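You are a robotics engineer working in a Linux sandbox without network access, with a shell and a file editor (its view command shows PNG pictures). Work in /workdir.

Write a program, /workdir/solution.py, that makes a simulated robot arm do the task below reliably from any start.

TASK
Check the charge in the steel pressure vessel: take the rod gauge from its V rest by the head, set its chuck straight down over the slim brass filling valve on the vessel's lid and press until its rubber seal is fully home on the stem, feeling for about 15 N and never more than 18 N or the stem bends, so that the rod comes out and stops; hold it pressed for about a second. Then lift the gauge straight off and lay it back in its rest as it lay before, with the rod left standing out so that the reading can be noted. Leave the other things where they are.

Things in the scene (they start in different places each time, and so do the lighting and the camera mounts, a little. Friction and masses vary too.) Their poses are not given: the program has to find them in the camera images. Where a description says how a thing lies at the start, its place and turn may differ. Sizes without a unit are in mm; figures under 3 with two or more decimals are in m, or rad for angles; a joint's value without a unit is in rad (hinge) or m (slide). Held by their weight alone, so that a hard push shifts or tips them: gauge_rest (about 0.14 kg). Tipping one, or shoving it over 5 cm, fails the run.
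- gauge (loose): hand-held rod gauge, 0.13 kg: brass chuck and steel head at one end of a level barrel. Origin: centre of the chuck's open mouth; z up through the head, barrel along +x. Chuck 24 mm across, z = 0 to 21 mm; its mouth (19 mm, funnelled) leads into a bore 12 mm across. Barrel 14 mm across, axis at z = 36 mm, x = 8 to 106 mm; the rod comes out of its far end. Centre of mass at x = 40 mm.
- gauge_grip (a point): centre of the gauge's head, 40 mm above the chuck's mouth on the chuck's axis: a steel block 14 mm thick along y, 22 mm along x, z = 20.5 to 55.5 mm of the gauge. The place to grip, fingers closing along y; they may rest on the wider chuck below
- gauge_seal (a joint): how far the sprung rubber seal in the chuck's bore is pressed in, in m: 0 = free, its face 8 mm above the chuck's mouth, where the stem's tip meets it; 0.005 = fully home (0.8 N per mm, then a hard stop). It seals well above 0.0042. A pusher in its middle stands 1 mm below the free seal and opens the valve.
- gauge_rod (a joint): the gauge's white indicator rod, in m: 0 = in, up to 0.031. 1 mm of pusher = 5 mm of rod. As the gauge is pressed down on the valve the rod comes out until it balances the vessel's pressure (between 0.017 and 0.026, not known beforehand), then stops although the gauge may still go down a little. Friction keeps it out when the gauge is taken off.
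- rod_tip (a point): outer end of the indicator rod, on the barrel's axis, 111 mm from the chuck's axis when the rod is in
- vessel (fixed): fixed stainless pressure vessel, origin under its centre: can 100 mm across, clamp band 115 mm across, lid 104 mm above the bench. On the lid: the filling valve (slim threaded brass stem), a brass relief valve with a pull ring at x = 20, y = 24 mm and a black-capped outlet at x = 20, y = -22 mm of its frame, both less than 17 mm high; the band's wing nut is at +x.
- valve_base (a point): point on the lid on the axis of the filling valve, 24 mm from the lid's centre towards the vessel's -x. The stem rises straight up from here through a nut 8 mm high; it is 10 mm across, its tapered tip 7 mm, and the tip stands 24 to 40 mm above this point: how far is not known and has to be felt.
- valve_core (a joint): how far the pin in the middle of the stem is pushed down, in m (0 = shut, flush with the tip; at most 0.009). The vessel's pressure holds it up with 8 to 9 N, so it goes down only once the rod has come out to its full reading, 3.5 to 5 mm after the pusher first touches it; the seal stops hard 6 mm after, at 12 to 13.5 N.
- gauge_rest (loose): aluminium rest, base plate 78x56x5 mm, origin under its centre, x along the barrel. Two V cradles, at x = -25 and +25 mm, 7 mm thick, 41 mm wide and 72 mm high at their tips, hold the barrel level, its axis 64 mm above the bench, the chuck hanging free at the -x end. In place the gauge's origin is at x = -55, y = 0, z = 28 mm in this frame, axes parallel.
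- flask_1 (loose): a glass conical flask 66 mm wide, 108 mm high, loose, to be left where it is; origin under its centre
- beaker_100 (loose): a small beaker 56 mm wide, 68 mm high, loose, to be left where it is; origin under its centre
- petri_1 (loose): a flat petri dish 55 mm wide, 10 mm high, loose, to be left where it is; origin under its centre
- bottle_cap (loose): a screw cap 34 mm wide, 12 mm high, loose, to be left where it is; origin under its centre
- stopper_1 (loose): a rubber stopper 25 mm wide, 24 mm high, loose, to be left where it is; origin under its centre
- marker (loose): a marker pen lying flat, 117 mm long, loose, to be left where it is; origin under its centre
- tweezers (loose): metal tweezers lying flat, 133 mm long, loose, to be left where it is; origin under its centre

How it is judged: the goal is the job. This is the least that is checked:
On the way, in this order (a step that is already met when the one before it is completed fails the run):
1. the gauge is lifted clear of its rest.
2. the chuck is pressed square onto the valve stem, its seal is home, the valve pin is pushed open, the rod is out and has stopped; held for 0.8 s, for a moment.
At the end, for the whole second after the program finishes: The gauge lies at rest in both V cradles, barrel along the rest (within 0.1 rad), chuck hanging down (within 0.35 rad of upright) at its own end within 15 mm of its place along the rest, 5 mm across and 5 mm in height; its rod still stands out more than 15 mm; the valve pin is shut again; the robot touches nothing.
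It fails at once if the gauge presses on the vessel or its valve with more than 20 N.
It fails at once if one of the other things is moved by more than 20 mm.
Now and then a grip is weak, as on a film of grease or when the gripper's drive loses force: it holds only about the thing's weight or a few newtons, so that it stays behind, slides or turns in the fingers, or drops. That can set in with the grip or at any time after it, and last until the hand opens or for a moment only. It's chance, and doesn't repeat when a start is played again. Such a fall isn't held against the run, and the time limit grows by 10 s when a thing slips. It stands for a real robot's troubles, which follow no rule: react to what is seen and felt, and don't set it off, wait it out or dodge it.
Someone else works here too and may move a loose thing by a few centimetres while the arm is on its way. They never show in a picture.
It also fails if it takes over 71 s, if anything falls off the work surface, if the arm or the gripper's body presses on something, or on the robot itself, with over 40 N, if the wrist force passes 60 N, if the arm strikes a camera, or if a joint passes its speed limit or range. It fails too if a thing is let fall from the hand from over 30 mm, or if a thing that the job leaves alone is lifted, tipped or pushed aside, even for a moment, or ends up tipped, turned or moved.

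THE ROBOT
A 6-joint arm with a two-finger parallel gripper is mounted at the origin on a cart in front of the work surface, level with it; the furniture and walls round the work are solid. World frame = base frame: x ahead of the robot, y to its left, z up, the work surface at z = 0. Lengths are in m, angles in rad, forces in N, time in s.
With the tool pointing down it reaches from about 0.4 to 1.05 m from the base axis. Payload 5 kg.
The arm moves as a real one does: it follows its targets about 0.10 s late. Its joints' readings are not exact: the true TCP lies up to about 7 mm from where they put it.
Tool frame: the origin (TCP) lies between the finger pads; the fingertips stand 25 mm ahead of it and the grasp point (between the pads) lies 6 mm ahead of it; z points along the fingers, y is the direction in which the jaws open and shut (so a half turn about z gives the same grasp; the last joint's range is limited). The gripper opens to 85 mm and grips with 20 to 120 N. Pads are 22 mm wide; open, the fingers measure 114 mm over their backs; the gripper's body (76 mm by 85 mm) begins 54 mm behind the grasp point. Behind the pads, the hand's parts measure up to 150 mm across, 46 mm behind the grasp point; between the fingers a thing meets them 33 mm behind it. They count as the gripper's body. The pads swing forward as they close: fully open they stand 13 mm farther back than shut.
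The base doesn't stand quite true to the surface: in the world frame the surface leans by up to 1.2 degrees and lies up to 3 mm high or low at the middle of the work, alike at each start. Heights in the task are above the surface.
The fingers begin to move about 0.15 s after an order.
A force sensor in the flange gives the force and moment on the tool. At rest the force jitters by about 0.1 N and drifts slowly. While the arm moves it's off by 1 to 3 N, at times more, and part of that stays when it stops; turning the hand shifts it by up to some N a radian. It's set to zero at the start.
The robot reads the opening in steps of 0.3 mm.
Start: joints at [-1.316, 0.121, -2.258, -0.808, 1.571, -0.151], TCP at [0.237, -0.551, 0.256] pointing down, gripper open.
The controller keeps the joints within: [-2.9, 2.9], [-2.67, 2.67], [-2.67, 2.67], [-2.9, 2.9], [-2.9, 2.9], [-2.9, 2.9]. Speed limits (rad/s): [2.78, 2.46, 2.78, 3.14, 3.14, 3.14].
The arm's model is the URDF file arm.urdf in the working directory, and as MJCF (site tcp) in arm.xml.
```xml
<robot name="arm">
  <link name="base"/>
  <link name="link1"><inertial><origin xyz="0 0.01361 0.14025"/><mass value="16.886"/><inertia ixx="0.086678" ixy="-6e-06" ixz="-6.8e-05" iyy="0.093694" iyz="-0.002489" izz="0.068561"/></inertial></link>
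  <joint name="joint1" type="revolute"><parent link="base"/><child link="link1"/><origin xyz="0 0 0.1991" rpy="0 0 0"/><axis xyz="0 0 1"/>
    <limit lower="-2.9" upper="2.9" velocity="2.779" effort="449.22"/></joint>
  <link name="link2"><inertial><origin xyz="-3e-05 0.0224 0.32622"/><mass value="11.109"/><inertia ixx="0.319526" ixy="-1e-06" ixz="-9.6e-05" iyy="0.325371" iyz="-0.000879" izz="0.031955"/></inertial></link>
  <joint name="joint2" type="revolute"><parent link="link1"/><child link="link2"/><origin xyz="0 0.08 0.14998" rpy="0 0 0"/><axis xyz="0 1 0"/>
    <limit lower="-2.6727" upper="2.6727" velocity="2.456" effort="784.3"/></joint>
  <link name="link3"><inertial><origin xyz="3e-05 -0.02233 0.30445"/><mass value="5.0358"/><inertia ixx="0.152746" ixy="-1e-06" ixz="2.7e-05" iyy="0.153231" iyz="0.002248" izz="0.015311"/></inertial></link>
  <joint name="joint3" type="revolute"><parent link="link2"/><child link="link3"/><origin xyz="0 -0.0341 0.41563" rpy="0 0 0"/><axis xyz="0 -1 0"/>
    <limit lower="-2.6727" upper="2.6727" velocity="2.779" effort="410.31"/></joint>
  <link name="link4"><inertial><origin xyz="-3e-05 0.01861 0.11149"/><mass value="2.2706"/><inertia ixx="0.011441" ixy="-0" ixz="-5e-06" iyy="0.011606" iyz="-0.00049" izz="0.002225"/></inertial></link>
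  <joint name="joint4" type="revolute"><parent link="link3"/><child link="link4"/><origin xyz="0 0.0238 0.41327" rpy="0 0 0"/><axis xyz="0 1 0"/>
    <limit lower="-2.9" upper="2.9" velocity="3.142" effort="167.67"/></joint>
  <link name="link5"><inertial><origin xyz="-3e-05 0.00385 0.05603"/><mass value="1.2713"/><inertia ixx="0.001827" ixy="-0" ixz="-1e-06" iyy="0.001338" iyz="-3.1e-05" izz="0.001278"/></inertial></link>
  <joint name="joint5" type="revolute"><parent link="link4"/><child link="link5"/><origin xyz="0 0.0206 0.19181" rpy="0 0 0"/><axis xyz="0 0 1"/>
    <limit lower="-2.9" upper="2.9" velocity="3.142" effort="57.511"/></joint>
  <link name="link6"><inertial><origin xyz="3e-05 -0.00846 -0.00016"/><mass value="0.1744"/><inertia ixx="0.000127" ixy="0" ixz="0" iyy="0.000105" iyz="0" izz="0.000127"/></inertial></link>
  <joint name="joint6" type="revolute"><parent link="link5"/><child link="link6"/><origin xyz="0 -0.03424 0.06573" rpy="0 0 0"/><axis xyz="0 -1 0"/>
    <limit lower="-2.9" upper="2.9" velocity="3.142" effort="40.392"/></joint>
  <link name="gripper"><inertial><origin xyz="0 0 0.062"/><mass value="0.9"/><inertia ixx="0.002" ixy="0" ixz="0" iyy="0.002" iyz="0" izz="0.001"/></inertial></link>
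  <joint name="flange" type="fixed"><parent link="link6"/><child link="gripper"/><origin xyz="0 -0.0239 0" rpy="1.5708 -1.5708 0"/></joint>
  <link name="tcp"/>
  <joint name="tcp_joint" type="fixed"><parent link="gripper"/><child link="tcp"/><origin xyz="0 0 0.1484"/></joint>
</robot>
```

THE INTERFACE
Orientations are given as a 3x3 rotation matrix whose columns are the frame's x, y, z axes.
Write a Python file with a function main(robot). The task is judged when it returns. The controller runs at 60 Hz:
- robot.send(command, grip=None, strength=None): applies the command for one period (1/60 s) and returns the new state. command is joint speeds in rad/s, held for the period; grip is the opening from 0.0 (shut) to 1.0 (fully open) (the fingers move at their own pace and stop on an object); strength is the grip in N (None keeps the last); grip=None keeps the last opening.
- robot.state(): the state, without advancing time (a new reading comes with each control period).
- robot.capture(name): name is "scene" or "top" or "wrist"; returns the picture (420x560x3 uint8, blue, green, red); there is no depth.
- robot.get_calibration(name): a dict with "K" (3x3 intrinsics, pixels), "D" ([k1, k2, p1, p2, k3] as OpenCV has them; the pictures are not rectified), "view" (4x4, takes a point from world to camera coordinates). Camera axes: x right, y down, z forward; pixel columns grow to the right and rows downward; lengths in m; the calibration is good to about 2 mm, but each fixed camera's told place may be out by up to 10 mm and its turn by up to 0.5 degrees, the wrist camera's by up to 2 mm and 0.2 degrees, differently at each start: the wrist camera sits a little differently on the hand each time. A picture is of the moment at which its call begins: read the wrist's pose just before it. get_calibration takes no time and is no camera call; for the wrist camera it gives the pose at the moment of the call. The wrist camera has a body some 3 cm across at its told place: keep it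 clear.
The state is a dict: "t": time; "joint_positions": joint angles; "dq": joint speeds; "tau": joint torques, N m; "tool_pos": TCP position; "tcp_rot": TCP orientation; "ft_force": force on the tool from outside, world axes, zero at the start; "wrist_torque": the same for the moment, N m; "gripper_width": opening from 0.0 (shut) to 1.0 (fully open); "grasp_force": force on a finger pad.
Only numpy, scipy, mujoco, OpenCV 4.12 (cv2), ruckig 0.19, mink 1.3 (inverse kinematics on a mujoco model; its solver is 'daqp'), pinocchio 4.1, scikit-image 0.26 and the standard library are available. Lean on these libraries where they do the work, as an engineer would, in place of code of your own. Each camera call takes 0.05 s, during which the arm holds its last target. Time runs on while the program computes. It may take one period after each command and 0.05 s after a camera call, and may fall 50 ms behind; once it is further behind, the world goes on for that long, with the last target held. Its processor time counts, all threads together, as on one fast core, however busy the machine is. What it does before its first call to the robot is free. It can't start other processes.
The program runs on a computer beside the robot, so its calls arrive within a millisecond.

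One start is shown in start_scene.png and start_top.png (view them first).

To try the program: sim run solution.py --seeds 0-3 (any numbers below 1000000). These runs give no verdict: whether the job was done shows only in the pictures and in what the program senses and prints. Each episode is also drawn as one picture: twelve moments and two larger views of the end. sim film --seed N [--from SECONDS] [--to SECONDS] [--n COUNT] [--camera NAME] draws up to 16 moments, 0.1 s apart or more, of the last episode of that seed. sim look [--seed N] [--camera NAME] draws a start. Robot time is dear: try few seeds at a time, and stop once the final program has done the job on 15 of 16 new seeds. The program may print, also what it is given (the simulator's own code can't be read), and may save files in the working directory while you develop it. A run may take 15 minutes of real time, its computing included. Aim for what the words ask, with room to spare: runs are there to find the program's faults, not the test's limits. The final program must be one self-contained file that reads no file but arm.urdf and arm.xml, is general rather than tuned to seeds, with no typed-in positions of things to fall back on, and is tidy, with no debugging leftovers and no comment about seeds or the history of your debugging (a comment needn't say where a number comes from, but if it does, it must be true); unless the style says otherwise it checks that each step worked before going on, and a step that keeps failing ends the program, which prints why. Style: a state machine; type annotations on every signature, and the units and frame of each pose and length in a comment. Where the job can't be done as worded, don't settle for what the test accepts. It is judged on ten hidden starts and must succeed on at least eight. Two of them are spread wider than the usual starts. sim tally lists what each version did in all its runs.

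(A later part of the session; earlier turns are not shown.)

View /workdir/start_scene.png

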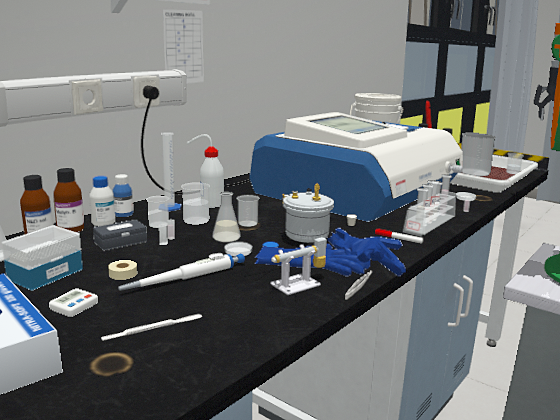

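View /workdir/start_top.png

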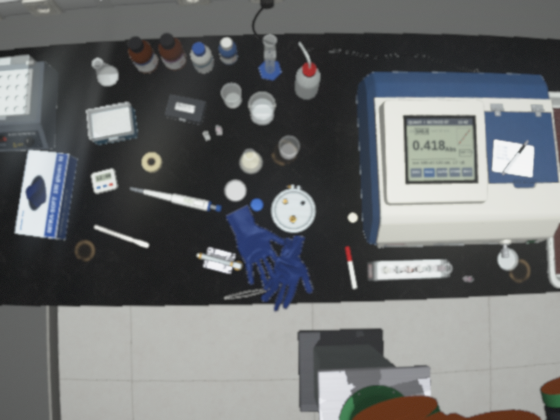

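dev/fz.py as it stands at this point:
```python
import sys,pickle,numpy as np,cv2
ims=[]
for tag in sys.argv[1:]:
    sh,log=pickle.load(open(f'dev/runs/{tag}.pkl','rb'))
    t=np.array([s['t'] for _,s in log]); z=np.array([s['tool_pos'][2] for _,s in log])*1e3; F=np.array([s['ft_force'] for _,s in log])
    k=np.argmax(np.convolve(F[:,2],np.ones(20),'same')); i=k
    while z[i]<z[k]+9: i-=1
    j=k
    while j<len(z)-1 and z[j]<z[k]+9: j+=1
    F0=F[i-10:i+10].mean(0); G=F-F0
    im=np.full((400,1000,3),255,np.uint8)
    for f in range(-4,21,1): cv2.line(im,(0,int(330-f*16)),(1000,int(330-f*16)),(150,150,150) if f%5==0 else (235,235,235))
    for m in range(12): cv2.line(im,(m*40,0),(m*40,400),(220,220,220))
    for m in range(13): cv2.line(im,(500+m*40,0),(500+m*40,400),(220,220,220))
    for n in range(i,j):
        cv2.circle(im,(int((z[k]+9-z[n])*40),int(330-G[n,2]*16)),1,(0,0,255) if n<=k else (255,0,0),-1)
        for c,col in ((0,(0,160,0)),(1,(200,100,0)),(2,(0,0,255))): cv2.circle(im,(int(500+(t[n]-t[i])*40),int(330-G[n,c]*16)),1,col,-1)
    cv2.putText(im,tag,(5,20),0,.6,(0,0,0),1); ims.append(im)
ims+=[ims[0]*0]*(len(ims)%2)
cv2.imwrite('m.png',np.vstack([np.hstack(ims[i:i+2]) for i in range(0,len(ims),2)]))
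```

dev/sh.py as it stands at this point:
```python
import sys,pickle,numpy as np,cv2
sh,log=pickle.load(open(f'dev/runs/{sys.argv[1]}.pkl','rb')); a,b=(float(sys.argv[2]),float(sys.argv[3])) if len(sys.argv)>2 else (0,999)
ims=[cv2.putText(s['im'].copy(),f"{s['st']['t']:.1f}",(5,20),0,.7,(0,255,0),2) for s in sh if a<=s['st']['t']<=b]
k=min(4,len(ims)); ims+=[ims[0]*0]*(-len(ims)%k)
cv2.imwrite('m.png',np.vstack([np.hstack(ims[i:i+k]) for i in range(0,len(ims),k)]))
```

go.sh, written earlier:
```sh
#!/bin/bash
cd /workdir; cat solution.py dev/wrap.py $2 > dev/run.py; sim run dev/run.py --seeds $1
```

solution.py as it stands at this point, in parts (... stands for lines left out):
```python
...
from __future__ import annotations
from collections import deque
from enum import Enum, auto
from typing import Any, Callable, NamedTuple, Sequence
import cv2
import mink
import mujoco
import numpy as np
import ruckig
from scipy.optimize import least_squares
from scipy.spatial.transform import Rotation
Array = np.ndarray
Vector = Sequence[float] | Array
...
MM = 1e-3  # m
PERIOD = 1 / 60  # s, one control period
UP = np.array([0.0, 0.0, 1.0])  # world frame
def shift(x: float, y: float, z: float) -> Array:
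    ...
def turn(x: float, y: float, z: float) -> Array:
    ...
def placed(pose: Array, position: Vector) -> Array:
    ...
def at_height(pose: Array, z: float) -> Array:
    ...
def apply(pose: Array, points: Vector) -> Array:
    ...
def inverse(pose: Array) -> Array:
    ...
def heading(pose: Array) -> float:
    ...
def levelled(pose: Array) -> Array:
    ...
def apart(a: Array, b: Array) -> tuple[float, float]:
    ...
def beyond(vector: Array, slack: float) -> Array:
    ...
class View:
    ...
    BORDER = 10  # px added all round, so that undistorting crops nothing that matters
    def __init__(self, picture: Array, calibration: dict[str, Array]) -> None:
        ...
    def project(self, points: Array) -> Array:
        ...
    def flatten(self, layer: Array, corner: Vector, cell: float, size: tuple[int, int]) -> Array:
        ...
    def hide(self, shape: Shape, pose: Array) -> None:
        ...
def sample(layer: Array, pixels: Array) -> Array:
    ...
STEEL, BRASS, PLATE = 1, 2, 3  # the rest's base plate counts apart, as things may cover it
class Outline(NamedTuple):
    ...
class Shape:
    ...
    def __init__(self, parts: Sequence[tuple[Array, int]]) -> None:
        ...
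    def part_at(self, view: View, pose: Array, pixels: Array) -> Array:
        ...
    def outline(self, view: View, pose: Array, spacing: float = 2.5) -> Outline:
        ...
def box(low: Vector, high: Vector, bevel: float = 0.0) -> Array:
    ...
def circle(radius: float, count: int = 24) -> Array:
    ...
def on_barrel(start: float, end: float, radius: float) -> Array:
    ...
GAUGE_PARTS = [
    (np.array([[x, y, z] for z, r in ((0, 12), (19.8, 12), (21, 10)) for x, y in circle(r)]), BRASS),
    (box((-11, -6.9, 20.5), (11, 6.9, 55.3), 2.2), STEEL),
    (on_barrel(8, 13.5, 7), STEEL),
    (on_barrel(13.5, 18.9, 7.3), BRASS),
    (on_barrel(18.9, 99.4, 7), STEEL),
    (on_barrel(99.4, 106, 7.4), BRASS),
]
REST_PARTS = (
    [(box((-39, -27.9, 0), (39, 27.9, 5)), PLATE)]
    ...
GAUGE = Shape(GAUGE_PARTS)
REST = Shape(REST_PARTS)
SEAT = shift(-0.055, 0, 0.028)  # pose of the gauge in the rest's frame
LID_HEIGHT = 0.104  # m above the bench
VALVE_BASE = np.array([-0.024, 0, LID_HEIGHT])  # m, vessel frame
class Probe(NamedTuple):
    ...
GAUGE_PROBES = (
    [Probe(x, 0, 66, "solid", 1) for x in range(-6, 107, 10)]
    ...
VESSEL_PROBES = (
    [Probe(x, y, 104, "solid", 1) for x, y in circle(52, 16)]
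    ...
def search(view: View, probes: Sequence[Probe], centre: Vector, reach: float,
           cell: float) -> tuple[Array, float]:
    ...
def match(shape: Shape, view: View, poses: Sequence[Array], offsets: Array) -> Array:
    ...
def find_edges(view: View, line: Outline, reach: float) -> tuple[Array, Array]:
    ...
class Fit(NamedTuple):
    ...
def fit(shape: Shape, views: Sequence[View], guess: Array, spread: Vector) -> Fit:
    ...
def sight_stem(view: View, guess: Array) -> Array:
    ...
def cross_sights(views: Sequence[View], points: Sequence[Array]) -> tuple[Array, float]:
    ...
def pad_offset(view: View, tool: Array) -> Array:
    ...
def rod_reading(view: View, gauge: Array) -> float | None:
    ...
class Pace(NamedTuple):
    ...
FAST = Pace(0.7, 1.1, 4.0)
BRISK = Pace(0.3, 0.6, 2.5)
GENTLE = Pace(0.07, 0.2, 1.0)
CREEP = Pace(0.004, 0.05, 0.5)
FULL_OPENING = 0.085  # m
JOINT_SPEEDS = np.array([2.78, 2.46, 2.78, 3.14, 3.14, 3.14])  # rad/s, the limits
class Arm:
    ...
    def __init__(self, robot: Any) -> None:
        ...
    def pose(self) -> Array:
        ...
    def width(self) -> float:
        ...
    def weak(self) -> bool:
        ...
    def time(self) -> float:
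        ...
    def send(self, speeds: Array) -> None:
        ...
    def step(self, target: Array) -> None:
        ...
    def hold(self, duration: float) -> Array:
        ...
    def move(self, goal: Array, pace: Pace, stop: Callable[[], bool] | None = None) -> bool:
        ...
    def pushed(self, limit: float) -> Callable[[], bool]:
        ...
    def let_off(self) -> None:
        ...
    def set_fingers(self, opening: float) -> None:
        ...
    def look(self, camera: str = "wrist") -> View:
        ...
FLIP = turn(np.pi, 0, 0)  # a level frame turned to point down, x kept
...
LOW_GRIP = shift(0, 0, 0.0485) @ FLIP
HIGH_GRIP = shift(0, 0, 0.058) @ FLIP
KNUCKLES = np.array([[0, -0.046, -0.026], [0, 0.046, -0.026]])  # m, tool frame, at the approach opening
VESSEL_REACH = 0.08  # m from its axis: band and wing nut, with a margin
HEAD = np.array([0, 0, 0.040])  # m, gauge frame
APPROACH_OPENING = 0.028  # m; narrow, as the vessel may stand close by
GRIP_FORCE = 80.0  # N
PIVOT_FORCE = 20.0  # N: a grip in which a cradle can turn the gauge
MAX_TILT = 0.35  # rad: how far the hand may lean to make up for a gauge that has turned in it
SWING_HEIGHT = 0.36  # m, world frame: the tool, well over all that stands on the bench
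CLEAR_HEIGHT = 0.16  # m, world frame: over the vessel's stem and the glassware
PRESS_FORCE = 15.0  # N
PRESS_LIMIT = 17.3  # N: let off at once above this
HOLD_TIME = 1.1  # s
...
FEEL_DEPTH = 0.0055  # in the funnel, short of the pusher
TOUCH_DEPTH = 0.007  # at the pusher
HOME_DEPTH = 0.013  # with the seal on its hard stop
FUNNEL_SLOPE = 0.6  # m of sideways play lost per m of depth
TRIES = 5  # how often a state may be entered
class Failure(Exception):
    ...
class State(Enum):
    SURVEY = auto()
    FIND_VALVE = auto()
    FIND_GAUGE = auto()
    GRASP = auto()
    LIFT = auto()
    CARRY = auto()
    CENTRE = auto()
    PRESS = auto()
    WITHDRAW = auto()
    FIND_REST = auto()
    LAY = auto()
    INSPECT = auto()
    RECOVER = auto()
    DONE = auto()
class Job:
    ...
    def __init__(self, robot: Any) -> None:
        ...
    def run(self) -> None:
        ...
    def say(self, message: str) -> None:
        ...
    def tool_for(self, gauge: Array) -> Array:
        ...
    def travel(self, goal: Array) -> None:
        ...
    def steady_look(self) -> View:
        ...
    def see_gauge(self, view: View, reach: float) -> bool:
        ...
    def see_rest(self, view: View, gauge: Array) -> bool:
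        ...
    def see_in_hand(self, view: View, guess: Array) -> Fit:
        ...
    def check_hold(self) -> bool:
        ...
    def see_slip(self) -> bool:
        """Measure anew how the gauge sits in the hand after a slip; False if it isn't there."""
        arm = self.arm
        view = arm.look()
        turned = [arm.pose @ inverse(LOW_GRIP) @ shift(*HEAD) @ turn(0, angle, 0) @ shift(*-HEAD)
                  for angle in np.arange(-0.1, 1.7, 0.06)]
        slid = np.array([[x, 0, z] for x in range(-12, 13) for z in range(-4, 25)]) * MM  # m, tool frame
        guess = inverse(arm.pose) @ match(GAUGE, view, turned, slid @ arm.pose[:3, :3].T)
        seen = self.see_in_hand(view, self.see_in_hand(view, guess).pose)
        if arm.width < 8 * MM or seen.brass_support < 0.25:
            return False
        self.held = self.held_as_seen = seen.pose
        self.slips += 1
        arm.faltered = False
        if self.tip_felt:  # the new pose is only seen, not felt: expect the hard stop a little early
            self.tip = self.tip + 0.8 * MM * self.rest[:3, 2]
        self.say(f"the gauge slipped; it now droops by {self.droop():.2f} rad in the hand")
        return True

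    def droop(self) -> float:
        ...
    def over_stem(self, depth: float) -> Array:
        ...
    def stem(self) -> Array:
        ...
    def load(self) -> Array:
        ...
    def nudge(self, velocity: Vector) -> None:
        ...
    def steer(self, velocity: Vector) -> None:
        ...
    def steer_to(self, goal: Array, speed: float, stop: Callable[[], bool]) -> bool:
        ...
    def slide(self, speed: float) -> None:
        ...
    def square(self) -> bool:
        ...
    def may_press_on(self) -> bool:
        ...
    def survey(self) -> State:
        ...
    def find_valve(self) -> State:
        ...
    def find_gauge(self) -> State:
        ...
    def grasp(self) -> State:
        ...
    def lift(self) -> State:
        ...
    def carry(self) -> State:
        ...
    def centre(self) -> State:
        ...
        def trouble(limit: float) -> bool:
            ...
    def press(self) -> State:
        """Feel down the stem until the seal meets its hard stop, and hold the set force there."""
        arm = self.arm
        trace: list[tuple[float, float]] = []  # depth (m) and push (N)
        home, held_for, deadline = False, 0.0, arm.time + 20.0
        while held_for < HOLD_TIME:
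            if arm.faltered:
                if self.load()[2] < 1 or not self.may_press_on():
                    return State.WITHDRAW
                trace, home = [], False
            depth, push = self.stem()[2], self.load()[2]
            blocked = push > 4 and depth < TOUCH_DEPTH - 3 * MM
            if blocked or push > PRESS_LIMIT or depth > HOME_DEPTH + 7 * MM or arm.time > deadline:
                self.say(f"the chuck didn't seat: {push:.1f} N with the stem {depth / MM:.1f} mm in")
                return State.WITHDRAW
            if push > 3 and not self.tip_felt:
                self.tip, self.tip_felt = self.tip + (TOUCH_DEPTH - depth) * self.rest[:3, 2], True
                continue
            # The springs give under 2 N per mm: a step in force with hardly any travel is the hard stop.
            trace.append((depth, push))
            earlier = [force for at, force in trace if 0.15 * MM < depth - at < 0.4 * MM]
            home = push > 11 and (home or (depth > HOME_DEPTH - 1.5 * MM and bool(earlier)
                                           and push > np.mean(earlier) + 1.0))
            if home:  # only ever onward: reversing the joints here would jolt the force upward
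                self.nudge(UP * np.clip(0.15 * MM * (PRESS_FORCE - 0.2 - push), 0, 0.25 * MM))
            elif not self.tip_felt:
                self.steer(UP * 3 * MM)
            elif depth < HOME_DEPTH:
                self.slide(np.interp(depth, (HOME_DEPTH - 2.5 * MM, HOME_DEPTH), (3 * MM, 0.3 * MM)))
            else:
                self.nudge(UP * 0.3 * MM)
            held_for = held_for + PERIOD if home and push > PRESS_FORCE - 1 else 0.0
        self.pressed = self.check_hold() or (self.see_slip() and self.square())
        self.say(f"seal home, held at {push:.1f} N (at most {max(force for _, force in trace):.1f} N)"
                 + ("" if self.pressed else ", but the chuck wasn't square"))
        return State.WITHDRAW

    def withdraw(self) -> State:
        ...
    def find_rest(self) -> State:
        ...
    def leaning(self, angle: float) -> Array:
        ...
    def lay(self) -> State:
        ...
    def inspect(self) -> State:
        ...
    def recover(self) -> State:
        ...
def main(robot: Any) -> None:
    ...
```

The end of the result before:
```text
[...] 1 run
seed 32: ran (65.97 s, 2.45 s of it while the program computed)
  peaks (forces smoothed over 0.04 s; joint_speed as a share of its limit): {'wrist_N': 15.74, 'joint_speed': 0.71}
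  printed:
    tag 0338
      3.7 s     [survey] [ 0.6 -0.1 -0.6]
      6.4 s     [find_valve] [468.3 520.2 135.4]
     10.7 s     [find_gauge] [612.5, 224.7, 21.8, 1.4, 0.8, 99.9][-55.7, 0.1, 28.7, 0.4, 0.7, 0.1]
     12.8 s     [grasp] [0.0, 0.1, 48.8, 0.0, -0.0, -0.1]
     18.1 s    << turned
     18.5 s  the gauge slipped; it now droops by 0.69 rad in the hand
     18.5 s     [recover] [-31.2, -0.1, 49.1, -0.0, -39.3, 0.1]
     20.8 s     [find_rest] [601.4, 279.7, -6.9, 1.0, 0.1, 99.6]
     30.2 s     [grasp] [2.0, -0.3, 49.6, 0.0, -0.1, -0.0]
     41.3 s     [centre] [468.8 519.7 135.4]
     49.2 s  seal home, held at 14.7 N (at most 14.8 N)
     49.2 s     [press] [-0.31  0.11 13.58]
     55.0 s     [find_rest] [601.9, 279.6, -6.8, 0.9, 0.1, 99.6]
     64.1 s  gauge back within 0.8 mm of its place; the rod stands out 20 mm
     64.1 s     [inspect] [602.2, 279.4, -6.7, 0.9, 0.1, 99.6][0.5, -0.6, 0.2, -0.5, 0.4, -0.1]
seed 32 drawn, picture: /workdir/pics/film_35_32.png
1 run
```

```bash
cd /workdir && (cat dev/h_weak.py; echo "_G0=13.83"; echo "def _hack(job): _weak(job,'press',3.0,99)") > dev/h.py; dev/go.sh 54 dev/h.py; python dev/fz.py 5132 9681 0338 5897
```

View /workdir/m.png

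```text
seed 54: stopped at 71.00 s: out of time (71.0 s, 1.34 s of it while the program computed)
  peaks (forces smoothed over 0.04 s; joint_speed as a share of its limit): {'wrist_N': 13.93, 'joint_speed': 0.58}
  printed:
    tag 4342
      3.4 s     [survey] [ 0.2 -0.9  1.5]
      6.2 s     [find_valve] [573.8 301.6 125.1]
     10.1 s     [find_gauge] [588.8, 66.8, 22.7, 1.0, 0.7, 75.1][-52.8, -0.0, 28.9, 0.1, 0.6, 0.0]
     12.3 s     [grasp] [-0.4, 0.0, 48.9, 0.0, -0.0, -0.2]
     23.1 s     [centre] [574.3 300.7 125.1]
     26.1 s     << weak
     26.6 s     [press] [-0.35  0.19 12.48]
     30.0 s  the gauge slipped; it now droops by 0.01 rad in the hand
     30.0 s     [recover] [-0.7, 0.1, 48.4, 0.0, -0.6, -0.2]
     32.6 s     [find_rest] [601.9, 118.1, -6.3, 0.9, 0.1, 75.2]
     38.1 s     >> weak over
     40.2 s     [grasp] [0.5, -0.1, 48.0, 0.0, -0.1, -0.1]
     52.9 s     [centre] [574.3 301.  126.3]
     67.8 s  seal home, held at 14.6 N (at most 14.8 N)
     67.8 s     [press] [-0.53  0.74 14.68]
seed 54 drawn, picture: /workdir/pics/film_36_54.png
1 run
```

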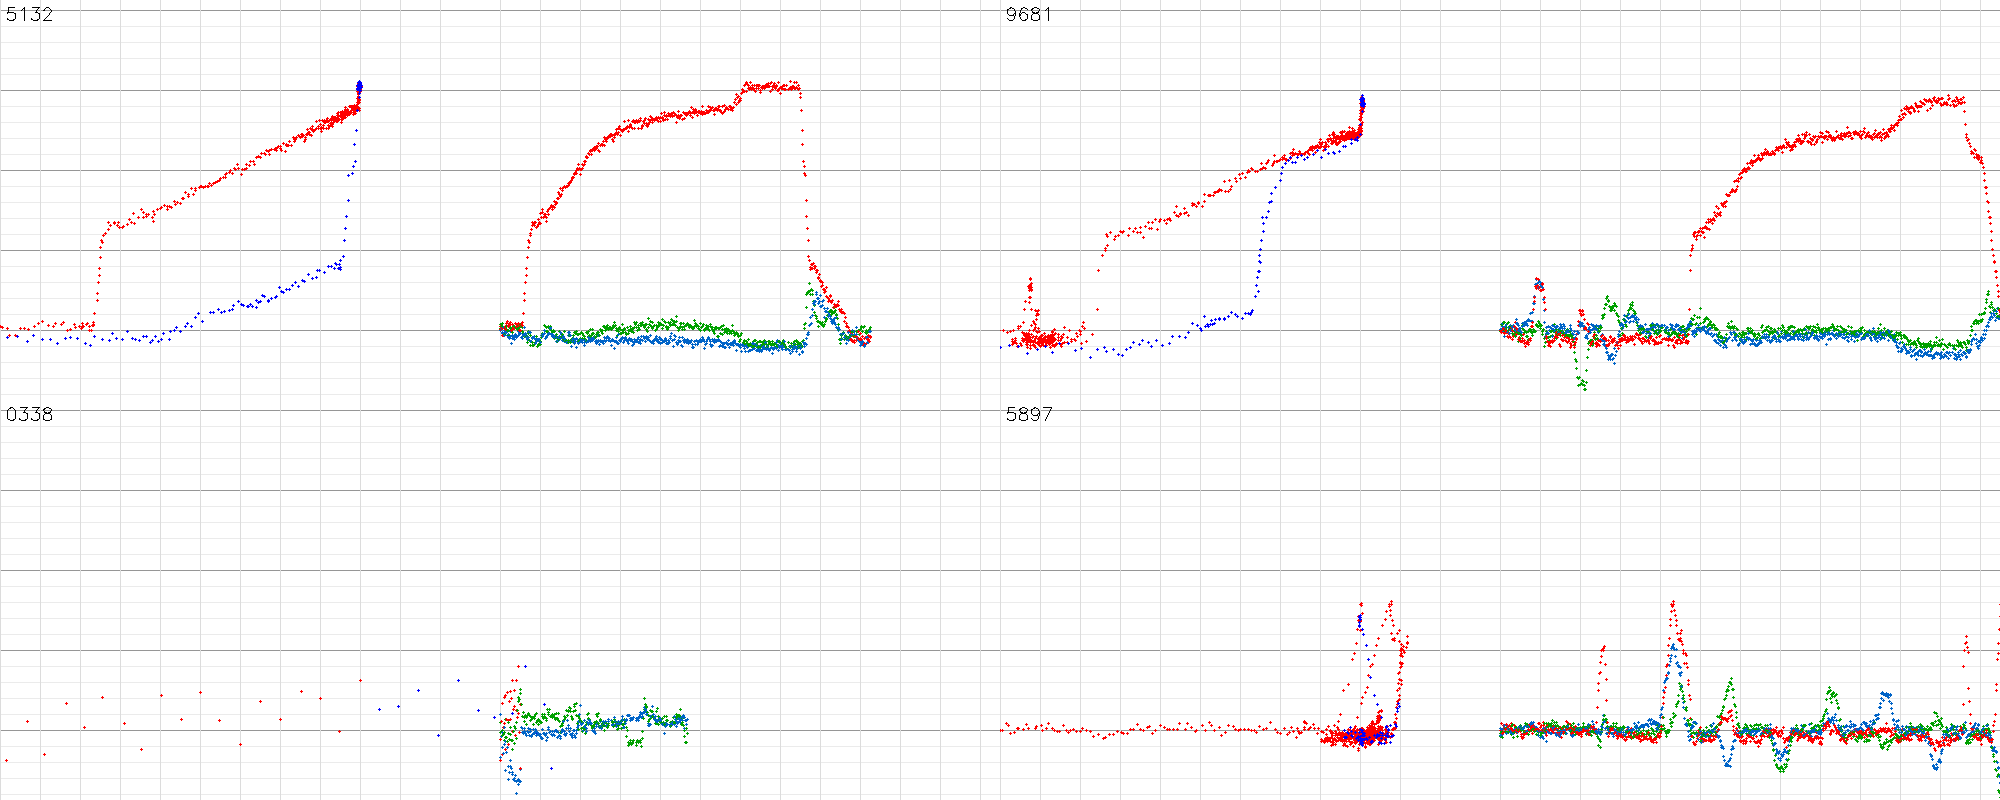

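```bash
cd /workdir && python - <<'E'
s=open('solution.py').read()
def rep(a,b,n=1):
    global s
    assert s.count(a)==n,(a,s.count(a))
    s=s.replace(a,b)
rep('''            self.tip = self.tip + 0.8 * MM * self.rest[:3, 2]
''','''            self.held = self.held @ shift(0, 0, -0.5 * MM)
''')
rep('''        home, held_for, deadline = False, 0.0, arm.time + 20.0
        while held_for < HOLD_TIME:
            if arm.faltered:
''','''        home, held_for, deadline, next_look = False, 0.0, arm.time + 20.0, arm.time + 2.0
        while held_for < HOLD_TIME:
            if arm.time > next_look and not home:  # a greasy grip slides at full pad force
                arm.faltered, next_look = not self.check_hold(), arm.time + 1.0
            if arm.faltered:
''')
open('solution.py','w').write(s)
E
(cat dev/h_weak.py; echo "_G0=13.875"; echo "Arm.weak=property(lambda s:False)"; echo "def _hack(job): _weak(job,'press',0.0,99)") > dev/h.py; dev/go.sh 49 dev/h.py
```

```text
seed 49: ran (18.35 s, 0.2 s of it while the program computed)
  peaks (forces smoothed over 0.04 s; joint_speed as a share of its limit): {'wrist_N': 3.04, 'joint_speed': 0.87}
  printed:
    tag 4432
      3.4 s     [survey] [1.1 0.8 0.5]
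      6.2 s  the views of the stem's tip don't agree
      6.2 s     [find_valve] [478.9 204.1 177.6]
      8.9 s  the views of the stem's tip don't agree
      8.9 s     [find_valve] [495.7 288.9 108.1]
     11.6 s  the views of the stem's tip don't agree
     11.6 s     [find_valve] [479.  210.  174.8]
     14.3 s  the views of the stem's tip don't agree
     14.3 s     [find_valve] [493.6 281.3 112.8]
     17.0 s  the views of the stem's tip don't agree
     17.0 s     [find_valve] [515.7 265.9 124.1]
    Stopped: step FIND_VALVE was tried 5 times
seed 49 drawn, picture: /workdir/pics/film_37_49.png
1 run
```

```bash
cd /workdir && python dev/sh.py 4432
```

View /workdir/m.png

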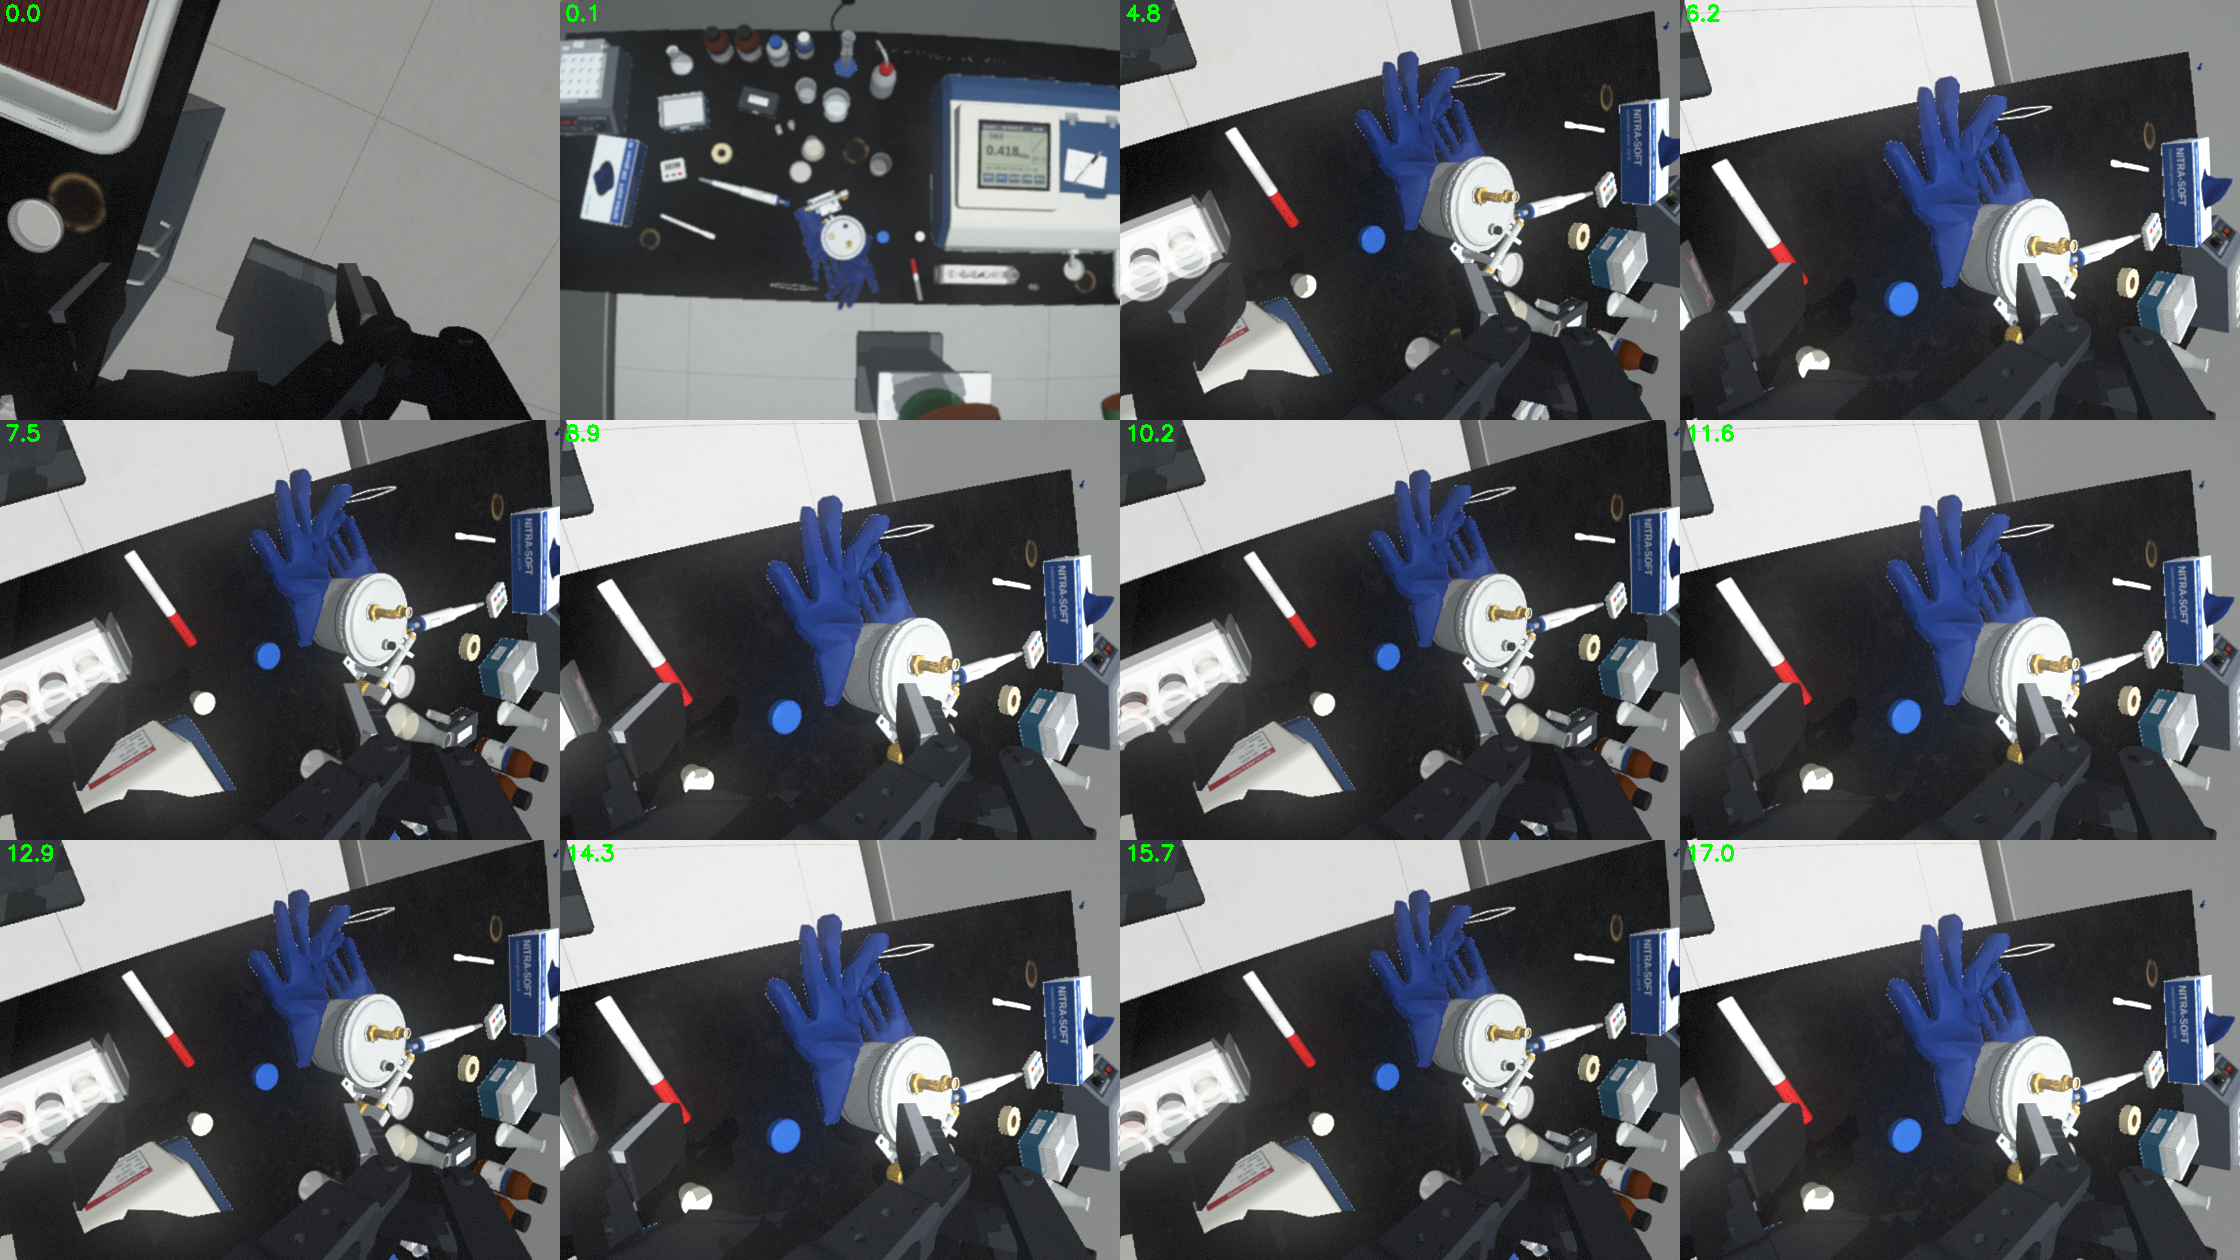

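```bash
cd /workdir && python - <<'E'
import pickle,numpy as np
np.set_printoptions(precision=2,suppress=True,linewidth=200)
for tag in ('4432','9681','3384','0338','7358'):
    sh,log=pickle.load(open(f'dev/runs/{tag}.pkl','rb'))
    q=np.array([s['joint_positions'] for _,s in log]); dq=np.array([s['dq'] for _,s in log]); p=np.array([s['tool_pos'] for _,s in log]); R=log[0][1]['tcp_rot']
    print(tag,'h0',np.degrees(np.arctan2(R[1,0],R[0,0])).round(),'min',q.min(0),'max',q.max(0),'r',np.hypot(p[:,0],p[:,1]).min().round(3),'dq',np.abs(dq).max(0)/[2.78,2.46,2.78,3.14,3.14,3.14])
E
```

View /workdir/start_scene.png

```text
4432 h0 -67.0 min [-1.32 -0.92 -2.63 -0.81  1.57 -0.15] max [-0.26  0.12 -2.13  0.15  2.27  2.85] r 0.359 dq [0.3  0.87 0.58 0.44 0.5  0.7 ]
9681 h0 -67.0 min [-1.32 -1.04 -2.59 -1.32  1.56 -1.67] max [ 0.76  0.63 -1.92 -0.01  1.76 -0.15] r 0.331 dq [0.72 0.76 0.4  0.36 0.17 0.27]
3384 h0 -67.0 min [-1.32 -0.97 -2.58 -1.19  1.56 -1.42] max [ 0.71  0.69 -2.   -0.06  1.58 -0.15] r 0.344 dq [0.71 0.71 0.34 0.33 0.01 0.21]
0338 h0 -67.0 min [-1.32 -0.91 -2.57 -1.24  1.56 -1.79] max [ 0.71  0.68 -1.81 -0.12  2.24 -0.15] r 0.358 dq [0.71 0.65 0.4  0.27 0.39 0.24]
7358 h0 -67.0 min [-1.32 -0.73 -2.53 -1.4   1.56 -1.35] max [ 0.45  0.61 -2.05 -0.24  1.59 -0.15] r 0.398 dq [0.65 0.53 0.28 0.23 0.02 0.22]
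```

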